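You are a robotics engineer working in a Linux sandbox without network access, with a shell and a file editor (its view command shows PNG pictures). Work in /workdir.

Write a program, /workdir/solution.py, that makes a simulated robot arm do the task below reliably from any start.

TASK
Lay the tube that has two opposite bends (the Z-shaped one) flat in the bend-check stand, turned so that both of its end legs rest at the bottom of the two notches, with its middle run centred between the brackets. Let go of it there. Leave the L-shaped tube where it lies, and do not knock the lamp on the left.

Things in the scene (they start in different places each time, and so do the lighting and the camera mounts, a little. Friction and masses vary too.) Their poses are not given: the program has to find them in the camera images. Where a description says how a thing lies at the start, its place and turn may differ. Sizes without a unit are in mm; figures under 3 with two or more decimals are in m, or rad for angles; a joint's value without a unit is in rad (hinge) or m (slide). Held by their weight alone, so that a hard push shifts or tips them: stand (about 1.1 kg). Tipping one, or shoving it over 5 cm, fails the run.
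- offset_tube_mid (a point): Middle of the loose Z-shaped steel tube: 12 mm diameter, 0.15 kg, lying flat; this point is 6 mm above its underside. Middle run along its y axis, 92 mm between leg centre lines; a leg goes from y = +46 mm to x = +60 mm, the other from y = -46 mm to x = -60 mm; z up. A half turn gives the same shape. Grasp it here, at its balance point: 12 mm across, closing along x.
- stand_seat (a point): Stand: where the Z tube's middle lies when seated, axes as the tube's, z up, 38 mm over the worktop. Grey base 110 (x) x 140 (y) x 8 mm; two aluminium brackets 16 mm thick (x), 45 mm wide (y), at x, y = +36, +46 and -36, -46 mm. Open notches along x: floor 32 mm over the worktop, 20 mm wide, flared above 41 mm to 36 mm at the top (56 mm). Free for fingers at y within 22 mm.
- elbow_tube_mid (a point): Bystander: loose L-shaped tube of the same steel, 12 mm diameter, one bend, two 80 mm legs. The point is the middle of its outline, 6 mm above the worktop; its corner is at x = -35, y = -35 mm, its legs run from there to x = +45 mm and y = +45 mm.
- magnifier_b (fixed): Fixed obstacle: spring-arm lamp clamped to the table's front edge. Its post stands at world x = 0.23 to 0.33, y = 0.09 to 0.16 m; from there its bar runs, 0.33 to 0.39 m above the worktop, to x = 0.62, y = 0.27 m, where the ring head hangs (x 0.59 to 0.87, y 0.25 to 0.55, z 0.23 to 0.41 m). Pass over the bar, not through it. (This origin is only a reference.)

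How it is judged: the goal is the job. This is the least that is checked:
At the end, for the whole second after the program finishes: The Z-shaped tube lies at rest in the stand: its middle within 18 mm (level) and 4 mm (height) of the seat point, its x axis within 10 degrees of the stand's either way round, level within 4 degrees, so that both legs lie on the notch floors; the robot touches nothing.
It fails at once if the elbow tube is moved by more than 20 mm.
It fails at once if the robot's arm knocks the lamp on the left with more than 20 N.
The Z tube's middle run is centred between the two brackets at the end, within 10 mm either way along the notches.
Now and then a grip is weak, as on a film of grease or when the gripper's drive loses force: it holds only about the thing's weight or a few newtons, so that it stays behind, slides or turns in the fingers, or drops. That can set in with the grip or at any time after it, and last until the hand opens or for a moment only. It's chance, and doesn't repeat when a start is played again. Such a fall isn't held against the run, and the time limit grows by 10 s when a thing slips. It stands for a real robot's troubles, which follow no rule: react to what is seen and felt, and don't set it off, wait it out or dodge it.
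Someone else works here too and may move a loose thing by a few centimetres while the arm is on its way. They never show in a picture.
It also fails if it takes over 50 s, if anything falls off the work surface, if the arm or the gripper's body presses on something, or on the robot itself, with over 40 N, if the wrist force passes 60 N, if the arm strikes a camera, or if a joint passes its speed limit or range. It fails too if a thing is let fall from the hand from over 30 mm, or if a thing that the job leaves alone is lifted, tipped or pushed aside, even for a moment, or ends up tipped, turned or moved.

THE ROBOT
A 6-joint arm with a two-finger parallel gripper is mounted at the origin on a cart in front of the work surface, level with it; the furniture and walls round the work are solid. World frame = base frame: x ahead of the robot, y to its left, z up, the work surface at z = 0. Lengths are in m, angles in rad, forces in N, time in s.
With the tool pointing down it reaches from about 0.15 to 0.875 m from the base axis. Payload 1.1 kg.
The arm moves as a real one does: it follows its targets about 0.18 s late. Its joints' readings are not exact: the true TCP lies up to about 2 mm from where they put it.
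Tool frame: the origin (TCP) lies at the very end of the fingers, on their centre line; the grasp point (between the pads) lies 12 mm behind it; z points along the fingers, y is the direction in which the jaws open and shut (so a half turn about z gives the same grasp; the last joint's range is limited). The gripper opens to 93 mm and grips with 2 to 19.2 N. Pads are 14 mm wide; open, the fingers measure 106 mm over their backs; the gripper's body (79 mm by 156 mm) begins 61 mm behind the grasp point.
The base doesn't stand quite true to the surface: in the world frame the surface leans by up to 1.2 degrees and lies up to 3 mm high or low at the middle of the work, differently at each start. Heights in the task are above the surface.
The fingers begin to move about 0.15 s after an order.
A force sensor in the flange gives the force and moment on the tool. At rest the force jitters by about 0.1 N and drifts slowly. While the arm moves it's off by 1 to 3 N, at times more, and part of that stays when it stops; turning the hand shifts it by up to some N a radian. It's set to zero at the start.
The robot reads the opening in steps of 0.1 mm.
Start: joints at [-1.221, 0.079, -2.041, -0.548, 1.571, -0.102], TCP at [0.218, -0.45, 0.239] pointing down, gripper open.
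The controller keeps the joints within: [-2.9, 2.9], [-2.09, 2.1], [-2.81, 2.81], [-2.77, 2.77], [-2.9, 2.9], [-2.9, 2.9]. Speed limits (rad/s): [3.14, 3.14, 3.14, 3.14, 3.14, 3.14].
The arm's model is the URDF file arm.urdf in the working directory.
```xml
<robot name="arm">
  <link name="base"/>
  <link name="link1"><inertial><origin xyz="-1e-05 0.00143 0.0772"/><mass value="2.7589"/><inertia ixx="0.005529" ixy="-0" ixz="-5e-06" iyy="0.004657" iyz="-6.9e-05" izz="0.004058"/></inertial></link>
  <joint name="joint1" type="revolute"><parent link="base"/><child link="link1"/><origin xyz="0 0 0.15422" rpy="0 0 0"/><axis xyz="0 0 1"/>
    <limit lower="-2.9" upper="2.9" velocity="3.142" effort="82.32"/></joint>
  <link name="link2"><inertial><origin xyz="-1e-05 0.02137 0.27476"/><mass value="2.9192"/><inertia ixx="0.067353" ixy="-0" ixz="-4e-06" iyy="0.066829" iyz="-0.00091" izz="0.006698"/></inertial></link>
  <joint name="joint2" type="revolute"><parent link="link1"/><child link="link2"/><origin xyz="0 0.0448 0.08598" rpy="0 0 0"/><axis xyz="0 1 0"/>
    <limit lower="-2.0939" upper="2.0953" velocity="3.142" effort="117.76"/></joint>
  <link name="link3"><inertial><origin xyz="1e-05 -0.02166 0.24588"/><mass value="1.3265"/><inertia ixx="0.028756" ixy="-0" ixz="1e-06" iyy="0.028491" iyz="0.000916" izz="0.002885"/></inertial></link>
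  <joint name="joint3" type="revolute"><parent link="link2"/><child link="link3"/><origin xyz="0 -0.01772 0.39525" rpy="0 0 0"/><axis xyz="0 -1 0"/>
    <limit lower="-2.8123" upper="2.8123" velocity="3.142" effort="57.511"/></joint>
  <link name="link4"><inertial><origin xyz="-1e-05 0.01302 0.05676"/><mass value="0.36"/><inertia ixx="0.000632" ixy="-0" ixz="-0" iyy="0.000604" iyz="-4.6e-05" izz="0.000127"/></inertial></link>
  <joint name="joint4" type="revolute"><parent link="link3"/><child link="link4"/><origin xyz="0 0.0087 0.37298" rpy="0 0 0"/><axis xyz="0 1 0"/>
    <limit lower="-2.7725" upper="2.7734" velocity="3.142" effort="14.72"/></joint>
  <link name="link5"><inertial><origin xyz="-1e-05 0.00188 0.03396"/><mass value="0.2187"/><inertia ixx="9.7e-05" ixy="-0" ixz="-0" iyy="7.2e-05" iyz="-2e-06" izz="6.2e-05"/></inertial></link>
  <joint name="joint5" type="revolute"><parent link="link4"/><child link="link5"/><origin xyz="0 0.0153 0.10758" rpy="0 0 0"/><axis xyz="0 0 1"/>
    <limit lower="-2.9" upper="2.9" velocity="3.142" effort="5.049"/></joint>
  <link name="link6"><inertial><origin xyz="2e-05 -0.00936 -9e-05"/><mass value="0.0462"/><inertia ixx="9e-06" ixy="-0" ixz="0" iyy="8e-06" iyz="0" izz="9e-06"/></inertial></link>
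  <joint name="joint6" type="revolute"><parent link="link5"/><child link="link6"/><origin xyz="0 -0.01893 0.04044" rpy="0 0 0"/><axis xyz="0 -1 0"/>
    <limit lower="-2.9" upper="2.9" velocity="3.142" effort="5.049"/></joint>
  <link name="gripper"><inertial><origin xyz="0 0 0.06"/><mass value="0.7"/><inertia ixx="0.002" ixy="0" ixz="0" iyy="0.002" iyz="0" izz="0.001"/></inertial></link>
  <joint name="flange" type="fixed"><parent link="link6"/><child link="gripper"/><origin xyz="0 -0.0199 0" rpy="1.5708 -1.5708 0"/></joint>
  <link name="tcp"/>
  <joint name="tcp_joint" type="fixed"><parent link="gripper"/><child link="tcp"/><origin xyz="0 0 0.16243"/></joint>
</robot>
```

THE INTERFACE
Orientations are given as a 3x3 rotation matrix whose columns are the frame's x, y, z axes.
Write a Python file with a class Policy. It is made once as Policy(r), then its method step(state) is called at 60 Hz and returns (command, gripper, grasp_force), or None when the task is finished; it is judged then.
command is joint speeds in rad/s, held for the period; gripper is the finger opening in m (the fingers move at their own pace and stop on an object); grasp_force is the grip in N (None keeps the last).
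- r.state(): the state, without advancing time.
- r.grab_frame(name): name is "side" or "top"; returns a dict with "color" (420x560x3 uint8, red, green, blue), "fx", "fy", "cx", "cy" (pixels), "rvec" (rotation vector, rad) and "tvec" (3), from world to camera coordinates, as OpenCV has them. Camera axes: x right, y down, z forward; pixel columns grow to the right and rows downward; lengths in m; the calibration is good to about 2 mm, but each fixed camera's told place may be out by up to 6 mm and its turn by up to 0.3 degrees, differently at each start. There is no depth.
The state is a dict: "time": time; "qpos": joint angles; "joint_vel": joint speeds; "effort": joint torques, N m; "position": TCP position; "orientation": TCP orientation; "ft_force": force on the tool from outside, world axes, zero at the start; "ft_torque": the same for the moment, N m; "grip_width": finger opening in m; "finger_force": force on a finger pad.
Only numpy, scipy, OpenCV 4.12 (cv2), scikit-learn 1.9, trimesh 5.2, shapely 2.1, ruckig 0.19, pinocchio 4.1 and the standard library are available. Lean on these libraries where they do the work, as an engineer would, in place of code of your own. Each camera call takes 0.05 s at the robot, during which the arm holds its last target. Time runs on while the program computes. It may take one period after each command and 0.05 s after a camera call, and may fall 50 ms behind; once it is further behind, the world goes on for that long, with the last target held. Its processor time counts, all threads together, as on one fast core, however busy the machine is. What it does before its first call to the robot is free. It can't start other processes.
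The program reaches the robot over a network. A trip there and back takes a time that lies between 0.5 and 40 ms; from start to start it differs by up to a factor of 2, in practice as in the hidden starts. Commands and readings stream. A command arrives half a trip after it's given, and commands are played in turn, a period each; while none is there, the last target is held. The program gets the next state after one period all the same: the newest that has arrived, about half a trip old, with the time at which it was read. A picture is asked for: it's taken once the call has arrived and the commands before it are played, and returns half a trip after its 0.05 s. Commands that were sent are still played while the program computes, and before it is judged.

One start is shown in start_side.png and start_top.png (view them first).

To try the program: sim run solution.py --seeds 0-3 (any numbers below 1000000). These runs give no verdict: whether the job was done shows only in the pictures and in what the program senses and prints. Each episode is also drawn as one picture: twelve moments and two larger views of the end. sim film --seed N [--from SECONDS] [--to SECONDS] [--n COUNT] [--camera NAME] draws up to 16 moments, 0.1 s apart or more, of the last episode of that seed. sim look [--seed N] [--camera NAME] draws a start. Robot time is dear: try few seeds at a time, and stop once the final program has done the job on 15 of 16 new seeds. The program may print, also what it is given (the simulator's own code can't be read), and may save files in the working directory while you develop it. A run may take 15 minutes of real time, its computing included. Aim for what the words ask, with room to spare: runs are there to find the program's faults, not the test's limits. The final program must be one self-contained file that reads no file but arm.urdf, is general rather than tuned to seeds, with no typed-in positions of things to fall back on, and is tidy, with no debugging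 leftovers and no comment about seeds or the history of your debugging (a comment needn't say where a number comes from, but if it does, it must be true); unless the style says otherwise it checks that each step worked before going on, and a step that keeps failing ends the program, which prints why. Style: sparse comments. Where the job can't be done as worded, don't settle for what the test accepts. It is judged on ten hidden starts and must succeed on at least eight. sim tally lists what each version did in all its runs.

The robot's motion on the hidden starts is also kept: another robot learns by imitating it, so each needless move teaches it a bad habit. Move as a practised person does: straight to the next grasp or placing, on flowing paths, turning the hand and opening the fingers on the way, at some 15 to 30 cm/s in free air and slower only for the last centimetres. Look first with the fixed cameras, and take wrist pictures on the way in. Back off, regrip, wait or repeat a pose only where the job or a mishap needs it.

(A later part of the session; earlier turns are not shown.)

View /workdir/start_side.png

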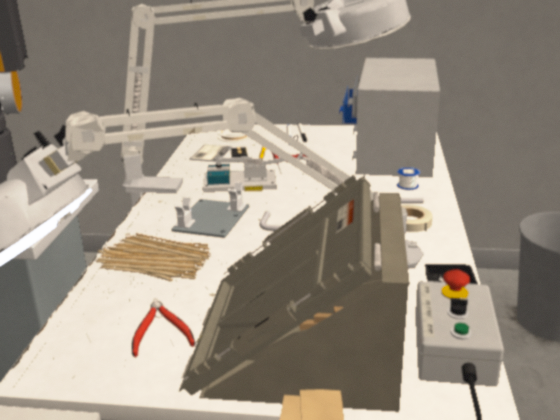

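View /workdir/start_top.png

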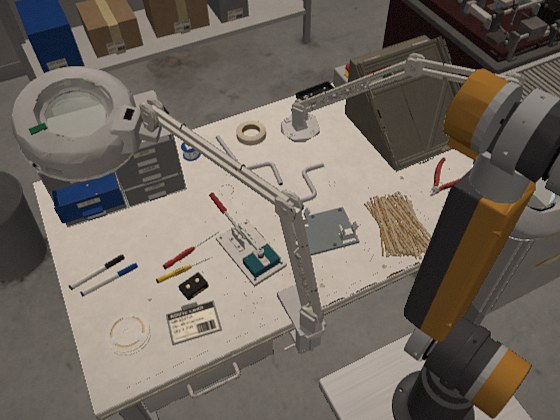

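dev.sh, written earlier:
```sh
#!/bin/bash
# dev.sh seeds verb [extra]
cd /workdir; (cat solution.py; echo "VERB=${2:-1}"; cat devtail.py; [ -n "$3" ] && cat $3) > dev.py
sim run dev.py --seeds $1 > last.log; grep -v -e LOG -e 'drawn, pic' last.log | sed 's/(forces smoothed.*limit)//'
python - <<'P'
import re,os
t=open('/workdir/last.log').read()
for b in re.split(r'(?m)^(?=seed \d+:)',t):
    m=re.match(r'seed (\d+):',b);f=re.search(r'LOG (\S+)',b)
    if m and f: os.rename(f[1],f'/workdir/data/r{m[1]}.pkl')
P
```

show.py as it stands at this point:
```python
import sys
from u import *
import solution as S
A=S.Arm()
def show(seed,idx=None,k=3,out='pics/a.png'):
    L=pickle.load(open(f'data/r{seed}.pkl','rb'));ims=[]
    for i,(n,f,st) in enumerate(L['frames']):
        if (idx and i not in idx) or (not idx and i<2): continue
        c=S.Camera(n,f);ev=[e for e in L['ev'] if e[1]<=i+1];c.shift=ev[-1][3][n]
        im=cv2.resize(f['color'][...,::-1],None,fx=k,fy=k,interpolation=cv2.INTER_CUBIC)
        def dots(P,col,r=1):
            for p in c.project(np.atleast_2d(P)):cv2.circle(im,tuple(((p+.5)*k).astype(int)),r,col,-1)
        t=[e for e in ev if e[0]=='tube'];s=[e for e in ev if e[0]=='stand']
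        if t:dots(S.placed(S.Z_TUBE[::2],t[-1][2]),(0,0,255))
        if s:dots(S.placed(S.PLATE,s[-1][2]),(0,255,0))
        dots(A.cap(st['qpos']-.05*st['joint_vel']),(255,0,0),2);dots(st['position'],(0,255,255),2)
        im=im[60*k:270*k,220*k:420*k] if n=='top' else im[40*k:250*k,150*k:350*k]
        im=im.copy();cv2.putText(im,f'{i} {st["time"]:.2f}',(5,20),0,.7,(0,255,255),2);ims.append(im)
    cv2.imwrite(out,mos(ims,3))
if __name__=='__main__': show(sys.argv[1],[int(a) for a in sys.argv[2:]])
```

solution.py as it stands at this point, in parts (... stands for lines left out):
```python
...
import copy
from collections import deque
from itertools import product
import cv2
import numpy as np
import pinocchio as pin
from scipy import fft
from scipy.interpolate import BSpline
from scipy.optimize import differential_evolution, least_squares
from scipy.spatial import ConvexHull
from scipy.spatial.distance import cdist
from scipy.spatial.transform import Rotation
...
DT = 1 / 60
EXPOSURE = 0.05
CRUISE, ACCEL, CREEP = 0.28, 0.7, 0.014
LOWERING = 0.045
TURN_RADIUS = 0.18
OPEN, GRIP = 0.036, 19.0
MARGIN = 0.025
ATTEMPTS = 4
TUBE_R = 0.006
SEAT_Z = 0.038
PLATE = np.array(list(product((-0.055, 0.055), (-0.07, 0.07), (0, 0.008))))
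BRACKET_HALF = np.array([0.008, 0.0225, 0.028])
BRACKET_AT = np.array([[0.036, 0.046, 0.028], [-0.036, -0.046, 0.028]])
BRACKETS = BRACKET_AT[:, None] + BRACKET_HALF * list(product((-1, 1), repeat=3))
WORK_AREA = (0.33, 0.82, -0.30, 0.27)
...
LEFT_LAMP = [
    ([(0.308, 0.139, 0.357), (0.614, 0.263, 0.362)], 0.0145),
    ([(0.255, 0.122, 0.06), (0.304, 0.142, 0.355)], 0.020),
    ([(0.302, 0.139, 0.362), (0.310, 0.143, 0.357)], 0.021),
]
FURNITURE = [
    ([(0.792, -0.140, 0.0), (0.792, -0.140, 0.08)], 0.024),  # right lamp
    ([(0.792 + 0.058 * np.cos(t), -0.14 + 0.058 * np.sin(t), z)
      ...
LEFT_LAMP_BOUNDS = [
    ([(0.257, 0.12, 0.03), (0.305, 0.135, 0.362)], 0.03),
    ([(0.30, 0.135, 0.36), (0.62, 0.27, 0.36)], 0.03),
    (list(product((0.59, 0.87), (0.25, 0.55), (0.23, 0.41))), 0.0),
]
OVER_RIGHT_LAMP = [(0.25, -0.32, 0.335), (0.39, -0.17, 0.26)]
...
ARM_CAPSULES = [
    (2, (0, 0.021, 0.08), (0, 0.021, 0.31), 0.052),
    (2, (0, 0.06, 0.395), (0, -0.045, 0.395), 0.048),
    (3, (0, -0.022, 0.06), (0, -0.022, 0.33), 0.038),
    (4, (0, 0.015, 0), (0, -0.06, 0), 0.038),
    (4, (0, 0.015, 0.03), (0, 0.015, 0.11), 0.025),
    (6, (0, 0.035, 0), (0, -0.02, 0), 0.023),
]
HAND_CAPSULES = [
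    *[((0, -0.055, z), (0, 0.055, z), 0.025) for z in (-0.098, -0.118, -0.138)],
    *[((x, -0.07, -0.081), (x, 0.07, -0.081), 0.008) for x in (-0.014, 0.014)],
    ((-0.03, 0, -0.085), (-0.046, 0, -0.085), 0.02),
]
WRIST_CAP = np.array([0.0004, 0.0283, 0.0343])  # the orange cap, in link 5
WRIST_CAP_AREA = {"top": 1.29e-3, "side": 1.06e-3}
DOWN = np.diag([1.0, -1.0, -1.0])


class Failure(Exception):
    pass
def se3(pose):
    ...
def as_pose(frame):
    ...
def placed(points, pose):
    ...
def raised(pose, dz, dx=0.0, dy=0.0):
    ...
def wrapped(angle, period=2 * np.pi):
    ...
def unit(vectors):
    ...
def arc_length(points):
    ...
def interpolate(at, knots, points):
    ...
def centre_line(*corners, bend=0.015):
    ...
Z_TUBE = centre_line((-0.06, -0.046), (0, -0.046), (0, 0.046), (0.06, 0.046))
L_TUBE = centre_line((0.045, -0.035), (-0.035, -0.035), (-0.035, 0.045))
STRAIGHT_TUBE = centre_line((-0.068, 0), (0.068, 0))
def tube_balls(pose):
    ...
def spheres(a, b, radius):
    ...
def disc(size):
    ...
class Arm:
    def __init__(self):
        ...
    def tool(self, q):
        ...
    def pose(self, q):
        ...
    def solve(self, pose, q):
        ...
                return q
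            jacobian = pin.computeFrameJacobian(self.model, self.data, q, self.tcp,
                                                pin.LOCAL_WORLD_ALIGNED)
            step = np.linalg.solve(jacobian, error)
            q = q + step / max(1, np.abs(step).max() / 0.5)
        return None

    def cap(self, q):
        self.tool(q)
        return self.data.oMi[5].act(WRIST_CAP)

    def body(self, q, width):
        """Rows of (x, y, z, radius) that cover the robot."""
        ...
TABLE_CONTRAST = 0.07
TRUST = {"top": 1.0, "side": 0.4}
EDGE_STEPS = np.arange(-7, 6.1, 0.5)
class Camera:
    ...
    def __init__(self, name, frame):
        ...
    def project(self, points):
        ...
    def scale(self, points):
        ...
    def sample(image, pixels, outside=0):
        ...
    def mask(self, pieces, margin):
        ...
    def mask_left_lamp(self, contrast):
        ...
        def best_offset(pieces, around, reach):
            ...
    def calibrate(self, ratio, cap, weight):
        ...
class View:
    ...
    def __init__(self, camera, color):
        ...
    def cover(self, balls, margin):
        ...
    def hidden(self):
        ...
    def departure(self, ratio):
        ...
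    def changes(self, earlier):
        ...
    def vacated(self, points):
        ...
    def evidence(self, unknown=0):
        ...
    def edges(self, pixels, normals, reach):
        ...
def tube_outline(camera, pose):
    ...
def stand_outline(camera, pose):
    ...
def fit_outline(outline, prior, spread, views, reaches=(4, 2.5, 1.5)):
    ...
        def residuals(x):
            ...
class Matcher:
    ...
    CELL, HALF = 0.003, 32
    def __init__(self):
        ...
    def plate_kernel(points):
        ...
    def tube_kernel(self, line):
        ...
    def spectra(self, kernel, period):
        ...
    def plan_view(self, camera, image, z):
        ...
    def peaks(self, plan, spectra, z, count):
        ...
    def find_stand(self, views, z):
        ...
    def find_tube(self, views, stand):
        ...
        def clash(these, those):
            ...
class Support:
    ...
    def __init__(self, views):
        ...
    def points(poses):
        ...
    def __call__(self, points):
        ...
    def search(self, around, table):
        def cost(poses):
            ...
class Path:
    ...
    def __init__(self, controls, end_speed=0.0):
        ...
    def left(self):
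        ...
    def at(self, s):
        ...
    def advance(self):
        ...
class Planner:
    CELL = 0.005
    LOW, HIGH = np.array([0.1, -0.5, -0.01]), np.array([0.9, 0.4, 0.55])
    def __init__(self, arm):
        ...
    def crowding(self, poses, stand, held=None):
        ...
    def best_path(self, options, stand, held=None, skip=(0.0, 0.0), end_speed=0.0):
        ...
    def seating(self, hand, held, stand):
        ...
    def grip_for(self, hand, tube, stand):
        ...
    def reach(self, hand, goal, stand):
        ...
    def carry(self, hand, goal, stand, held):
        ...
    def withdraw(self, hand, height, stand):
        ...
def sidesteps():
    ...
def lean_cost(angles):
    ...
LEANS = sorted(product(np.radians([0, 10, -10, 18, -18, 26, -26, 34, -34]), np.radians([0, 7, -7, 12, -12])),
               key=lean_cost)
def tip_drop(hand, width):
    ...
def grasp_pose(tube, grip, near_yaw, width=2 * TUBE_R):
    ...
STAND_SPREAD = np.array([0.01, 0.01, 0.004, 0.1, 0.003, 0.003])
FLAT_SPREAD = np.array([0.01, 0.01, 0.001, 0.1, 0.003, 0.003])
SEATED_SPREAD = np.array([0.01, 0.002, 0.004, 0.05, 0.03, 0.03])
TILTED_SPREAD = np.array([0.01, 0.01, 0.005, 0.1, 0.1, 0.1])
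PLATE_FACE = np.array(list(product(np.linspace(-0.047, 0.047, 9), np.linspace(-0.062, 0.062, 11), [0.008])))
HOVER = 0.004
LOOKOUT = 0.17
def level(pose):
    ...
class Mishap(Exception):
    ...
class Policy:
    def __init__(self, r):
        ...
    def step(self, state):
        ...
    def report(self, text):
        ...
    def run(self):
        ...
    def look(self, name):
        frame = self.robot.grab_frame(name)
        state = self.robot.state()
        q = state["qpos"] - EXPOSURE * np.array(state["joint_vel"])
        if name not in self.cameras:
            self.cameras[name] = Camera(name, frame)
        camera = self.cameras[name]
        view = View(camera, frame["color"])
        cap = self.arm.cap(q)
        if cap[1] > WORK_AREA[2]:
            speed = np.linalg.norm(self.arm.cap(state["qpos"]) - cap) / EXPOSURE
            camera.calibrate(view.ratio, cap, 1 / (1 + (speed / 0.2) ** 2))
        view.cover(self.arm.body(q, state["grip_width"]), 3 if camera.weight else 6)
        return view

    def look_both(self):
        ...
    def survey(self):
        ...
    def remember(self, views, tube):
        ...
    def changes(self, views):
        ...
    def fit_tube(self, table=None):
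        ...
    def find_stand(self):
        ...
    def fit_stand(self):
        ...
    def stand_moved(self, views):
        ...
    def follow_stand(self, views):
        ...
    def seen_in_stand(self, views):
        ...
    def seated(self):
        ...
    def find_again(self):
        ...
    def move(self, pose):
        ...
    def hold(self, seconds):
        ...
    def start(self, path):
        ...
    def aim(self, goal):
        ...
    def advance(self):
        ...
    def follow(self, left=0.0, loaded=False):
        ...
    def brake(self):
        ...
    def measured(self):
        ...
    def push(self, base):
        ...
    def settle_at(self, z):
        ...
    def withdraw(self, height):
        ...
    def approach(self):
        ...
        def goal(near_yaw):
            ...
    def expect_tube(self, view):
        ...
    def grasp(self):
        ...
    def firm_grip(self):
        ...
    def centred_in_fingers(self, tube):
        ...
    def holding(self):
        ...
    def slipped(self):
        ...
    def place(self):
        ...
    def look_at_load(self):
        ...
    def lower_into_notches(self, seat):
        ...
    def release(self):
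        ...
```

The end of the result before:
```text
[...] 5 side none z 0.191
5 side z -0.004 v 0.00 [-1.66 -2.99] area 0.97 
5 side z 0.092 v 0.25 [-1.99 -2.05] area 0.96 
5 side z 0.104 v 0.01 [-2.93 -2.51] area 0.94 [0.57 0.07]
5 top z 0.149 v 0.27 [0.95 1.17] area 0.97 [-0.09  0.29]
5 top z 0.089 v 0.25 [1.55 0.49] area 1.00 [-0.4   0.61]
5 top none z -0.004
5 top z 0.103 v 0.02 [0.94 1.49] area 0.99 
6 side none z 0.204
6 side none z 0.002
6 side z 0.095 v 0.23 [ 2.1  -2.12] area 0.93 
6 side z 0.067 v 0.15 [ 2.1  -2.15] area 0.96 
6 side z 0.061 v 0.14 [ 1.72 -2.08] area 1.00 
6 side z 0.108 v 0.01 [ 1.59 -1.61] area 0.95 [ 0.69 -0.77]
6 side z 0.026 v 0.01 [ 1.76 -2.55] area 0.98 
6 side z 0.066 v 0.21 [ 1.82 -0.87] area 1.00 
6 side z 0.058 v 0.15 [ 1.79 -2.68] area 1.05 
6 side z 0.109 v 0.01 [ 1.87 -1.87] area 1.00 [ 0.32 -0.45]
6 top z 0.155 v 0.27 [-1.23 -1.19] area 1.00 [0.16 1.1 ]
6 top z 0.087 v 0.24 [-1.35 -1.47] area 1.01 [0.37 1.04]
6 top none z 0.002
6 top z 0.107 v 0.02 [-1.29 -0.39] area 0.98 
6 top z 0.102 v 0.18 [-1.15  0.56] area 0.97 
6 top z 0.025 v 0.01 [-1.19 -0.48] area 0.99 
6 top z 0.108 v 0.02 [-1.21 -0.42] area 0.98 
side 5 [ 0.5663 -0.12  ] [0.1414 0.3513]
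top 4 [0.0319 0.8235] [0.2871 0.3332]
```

```bash
cd /workdir; python - <<'E'
s=open('solution.py').read()
s=s.replace('WRIST_CAP = np.array([0.0004, 0.0283, 0.0343])  # the orange cap, in link 5','# The orange wrist cap as each camera sees it: its centroid in link 5, and its area.\nWRIST_CAP = {"top": np.array([0.0004, 0.0293, 0.0343]), "side": np.array([0.0004, 0.0283, 0.0334])}')
s=s.replace("def cap(self, q):","def cap(self, q, camera):").replace("act(WRIST_CAP)","act(WRIST_CAP[camera])").replace("self.arm.cap(q)","self.arm.cap(q, name)").replace('self.arm.cap(state["qpos"])','self.arm.cap(state["qpos"], name)')
open('solution.py','w').write(s)
E
sed -i 's/A.cap(q)/A.cap(q,n)/' cal.py; sed -i "s/st\['joint_vel'\]),(255/st['joint_vel'],n),(255/" show.py; ./dev.sh 0-3 1; ./dev.sh 30 1
```

```text
seed 0: ran (10.49 s, 0.35 s of it while the program computed)
  peaks : {'wrist_N': 16.54, 'joint_speed': 0.5}
  printed:
    0.00 look top [0. 0. 0.]
    0.00 look side [0. 0. 0.]
          edges tube_outline 51
    0.00 tube [ 0.6591  0.0756  0.006   1.2932  0.     -0.    ]
    3.36 look side [0. 0. 0.]
    3.62 look top [ 0.3838 -0.8319  0.4029]
          edges stand_outline 55
    3.71 stand [ 0.5625 -0.0068  0.0026  2.816  -0.      0.    ]
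          edges tube_outline 51
    3.73 tube [ 0.6551  0.0784  0.0086  1.2921  0.     -0.    ]
    4.03 look top [ 0.2179 -1.3187  1.1129]
    5.06 look top [ 0.1837 -1.2756  2.1129]
    5.06 look side [-0.7324 -0.5793  0.9997]
          edges stand_outline 54
    5.06 stand [ 0.5612 -0.0068  0.0022  2.8123 -0.      0.    ]
          edges tube_outline 64
    5.06 tube [ 0.6529  0.0785  0.0093  1.2907  0.0001 -0.0003]
    5.25 held [-0.002  -0.001   0.006   1.569   0.0019  0.0006  0.0114]
    6.75 look side [-0.8357 -0.4194  1.6917]
    above 0.0001 [0. 0.]
    8.99 look top [ 0.1328 -1.1852  2.9717]
    8.99 look side [-0.6859 -0.3612  2.6505]
          edges stand_outline 41
    8.99 stand [ 0.5628 -0.0074  0.0026  2.8276  0.      0.    ]
          edges tube_outline 62
    final [ 0.0018 -0.001   0.0365 -0.0351 -0.0095  0.01  ] True
    9.0 s: the tube lies in the stand
seed 1: ran (10.22 s, 0.38 s of it while the program computed)
  peaks : {'wrist_N': 14.27, 'joint_speed': 0.37}
  printed:
    0.00 look top [0. 0. 0.]
    0.00 look side [0. 0. 0.]
          edges tube_outline 50
    0.00 tube [0.649  0.0142 0.006  1.0579 0.     0.0001]
    3.22 look side [0. 0. 0.]
    3.50 look top [-1.5603  4.061   0.3865]
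          edges stand_outline 85
    3.58 stand [ 0.5136 -0.0528 -0.0009 -0.0024  0.     -0.    ]
          edges tube_outline 51
    3.59 tube [0.6599 0.0036 0.0051 1.0684 0.0001 0.    ]
    3.89 look top [-1.6729  3.5407  1.0854]
    4.98 look top [-1.6879  3.5466  2.085 ]
    4.98 look side [2.1349 1.1036 0.9998]
          edges stand_outline 86
    4.98 stand [ 0.5099 -0.0521  0.0012  0.0055  0.     -0.    ]
          edges tube_outline 70
    4.98 tube [ 0.6583  0.0039  0.0049  1.0684  0.0004 -0.0001]
    5.17 held [-0.0024 -0.0006  0.006   1.5712  0.0009  0.0016  0.0111]
    6.51 look side [2.3181 1.1669 1.5656]
    above 0.0002 [0. 0.]
    8.75 look top [-1.6865  3.8382  2.958 ]
    8.75 look side [2.2839 1.4415 2.5233]
          edges stand_outline 67
    8.75 stand [ 0.5102 -0.0567  0.0043  0.0029  0.     -0.    ]
          edges tube_outline 110
    final [-0.0005  0.0037  0.0351 -0.0178  0.0049 -0.0059] True
    8.8 s: the tube lies in the stand
seed 2: ran (13.54 s, 2.31 s of it while the program computed)
  peaks : {'wrist_N': 10.37, 'joint_speed': 0.24}; upsets: ['offset_tube was moved 19 mm at 4.8 s']
  printed:
    0.00 look top [0. 0. 0.]
    0.00 look side [0. 0. 0.]
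          edges tube_outline 59
    0.00 tube [0.6592 0.1849 0.006  0.1853 0.     0.0001]
    4.93 look side [0. 0. 0.]
    5.21 look top [0. 0. 0.]
          edges stand_outline 64
    5.29 stand [ 0.5352 -0.0838 -0.0005  2.8823 -0.      0.    ]
          edges tube_outline 59
    5.31 tube [0.6595 0.1848 0.0055 0.1855 0.     0.0002]
    5.5 s: the tube has been moved
    5.49 look top [0. 0. 0.]
    5.49 look side [0. 0. 0.]
          edges tube_outline 50
    5.49 tube [0.6773 0.1902 0.0055 0.1813 0.     0.0001]
    final [-0.0671 -0.3013  0.006  -2.701   0.      0.0001] False
    6.92 look top [0. 0. 0.]
    7.93 look top [0. 0. 0.]
    7.93 look side [0. 0. 0.]
          edges stand_outline 64
    7.93 stand [ 0.5353 -0.0837 -0.0005  2.8829 -0.     -0.    ]
          edges tube_outline 50
    7.93 tube [0.6759 0.1905 0.0072 0.1784 0.     0.0001]
    8.12 held [-0.0004 -0.0024  0.0007  1.5672 -0.1197 -0.3134  0.0109]
    9.67 look side [0. 0. 0.]
    above -0.0029 [0. 0.]
    12.12 look top [0. 0. 0.]
    12.12 look side [0. 0. 0.]
          edges stand_outline 48
    12.12 stand [ 0.5354 -0.084  -0.0002  2.8874 -0.     -0.    ]
          edges tube_outline 153
    final [-0.003  -0.0026  0.0378 -0.0117  0.0013 -0.01  ] True
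    12.1 s: the tube lies in the stand
seed 3: ran (11.24 s, 1.89 s of it while the program computed)
  peaks : {'wrist_N': 1.1, 'joint_speed': 0.38}; upsets: ['offset_tube was moved 25 mm at 2.7 s']
  printed:
    0.00 look top [0. 0. 0.]
    0.00 look side [0. 0. 0.]
          edges tube_outline 36
    0.00 tube [ 0.702   0.0276  0.006   2.5971  0.     -0.0001]
    3.25 look side [0. 0. 0.]
    3.52 look top [ 0.5941 -1.1425  0.3983]
          edges stand_outline 84
    3.60 stand [ 0.4963 -0.0116 -0.0087  0.0527 -0.     -0.    ]
          edges tube_outline 36
    3.62 tube [ 0.7062  0.0277 -0.0027  2.6089  0.     -0.0002]
    3.8 s: the tube has been moved
    3.80 look top [ 0.1846 -1.7577  1.0997]
    3.80 look side [1.5711 1.0242 0.8731]
    5.17 look top [-0.0605 -1.4697  2.099 ]
    5.17 look side [1.5711 1.0242 0.8731]
          edges stand_outline 83
    5.17 stand [ 0.4932 -0.0118 -0.0068  0.0567 -0.     -0.    ]
          edges tube_outline 0
          edges tube_outline 9
    5.17 tube [ 0.5863 -0.1959 -0.0007  2.7746  0.      0.    ]
    final [ 0.0825 -0.1891  0.006   2.7179  0.      0.    ] False
    7.73 look top [-0.0605 -1.4697  2.099 ]
    7.8 s: the tube has been moved
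    7.85 look top [-0.0605 -1.4697  2.099 ]
    7.85 look side [1.5711 1.0242 0.8731]
    9.25 look top [-0.0188 -1.6912  3.0978]
    9.25 look side [1.5711 1.0242 0.8731]
          edges stand_outline 83
    9.25 stand [ 0.493  -0.0113 -0.007   0.0546 -0.     -0.    ]
          edges tube_outline 0
    Stopped: the Z tube is not to be seen.
4 run
seed 30: ran (18.09 s, 0.99 s of it while the program computed)
  peaks : {'wrist_N': 9.62, 'joint_speed': 0.48}
  printed:
    0.00 look top [0. 0. 0.]
    0.00 look side [0. 0. 0.]
          edges tube_outline 94
    0.00 tube [ 0.651  -0.2006  0.006   1.7191  0.0003 -0.0004]
    2.85 look side [0. 0. 0.]
    3.13 look top [0. 0. 0.]
          edges stand_outline 65
    3.22 stand [ 0.4145 -0.0052 -0.0023  0.0608 -0.     -0.    ]
          edges tube_outline 92
    3.23 tube [ 0.653  -0.202   0.0037  1.7208  0.0005 -0.0008]
    3.53 look top [0. 0. 0.]
    4.43 look top [0. 0. 0.]
    4.43 look side [0. 0. 0.]
          edges stand_outline 75
    4.43 stand [ 0.418   0.0133 -0.011   0.0677 -0.     -0.    ]
          edges tube_outline 93
    4.43 tube [ 0.6503 -0.2001  0.0069  1.7171  0.0008 -0.0011]
    4.62 held [-0.0036  0.0027  0.0007  1.5669 -0.2093  0.4557  0.0107]
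    6.53 look side [ 2.221  -0.7824  0.7109]
    above -0.0092 [-0.0001  0.0008]
    9.41 look top [0.9183 3.6227 0.8868]
    9.41 look side [ 1.8367 -0.3783  1.6737]
          edges stand_outline 70
    9.41 stand [ 0.4215 -0.0152  0.004   0.0696 -0.      0.    ]
          edges tube_outline 32
    final [ 0.002  -0.0004  0.0282  0.0157 -0.0041  0.0078] False
    9.4 s: the tube is not seen seated
    9.41 look top [0.9582 3.3592 1.8816]
    9.41 look side [ 1.7287 -0.4813  2.6735]
    10.75 look top [0.9582 3.3592 1.8816]
    10.75 look side [ 1.7389 -0.5148  3.6733]
          edges stand_outline 87
    10.75 stand [ 0.421  -0.009   0.0013  0.0746  0.      0.    ]
          edges tube_outline 30
    final [ 0.0009 -0.0004  0.0277  0.0121 -0.0018  0.008 ] False
          edges tube_outline 87
    10.75 tube [ 0.4141  0.0217  0.0155  0.1574 -0.1001 -0.0165]
    final [-0.0046  0.0311  0.0142  0.0827 -0.1001 -0.0165] False
    12.47 look top [1.248  3.0273 2.5984]
    13.61 look top [1.3615 2.8441 3.5923]
    13.61 look side [ 1.7389 -0.5148  3.6733]
          edges stand_outline 87
    13.61 stand [ 0.4206 -0.0075  0.0004  0.0741  0.      0.    ]
          edges tube_outline 88
    13.61 tube [ 0.4137  0.0231  0.0151  0.1552 -0.0892 -0.0042]
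    13.81 held [ 0.001   0.0003  0.0061 -1.5862  0.1256  0.1687  0.0105]
    14.54 look side [ 1.7389 -0.5148  3.6733]
    above 0.0023 [0. 0.]
    16.62 look top [1.3369 2.9791 4.4438]
    16.62 look side [ 1.7389 -0.5148  3.6733]
          edges stand_outline 63
    16.62 stand [ 0.4211 -0.0132  0.0024  0.0694 -0.     -0.    ]
          edges tube_outline 57
    final [-0.0011  0.0005  0.0368 -0.0197 -0.0543 -0.0261] True
    16.6 s: the tube lies in the stand
1 run
```

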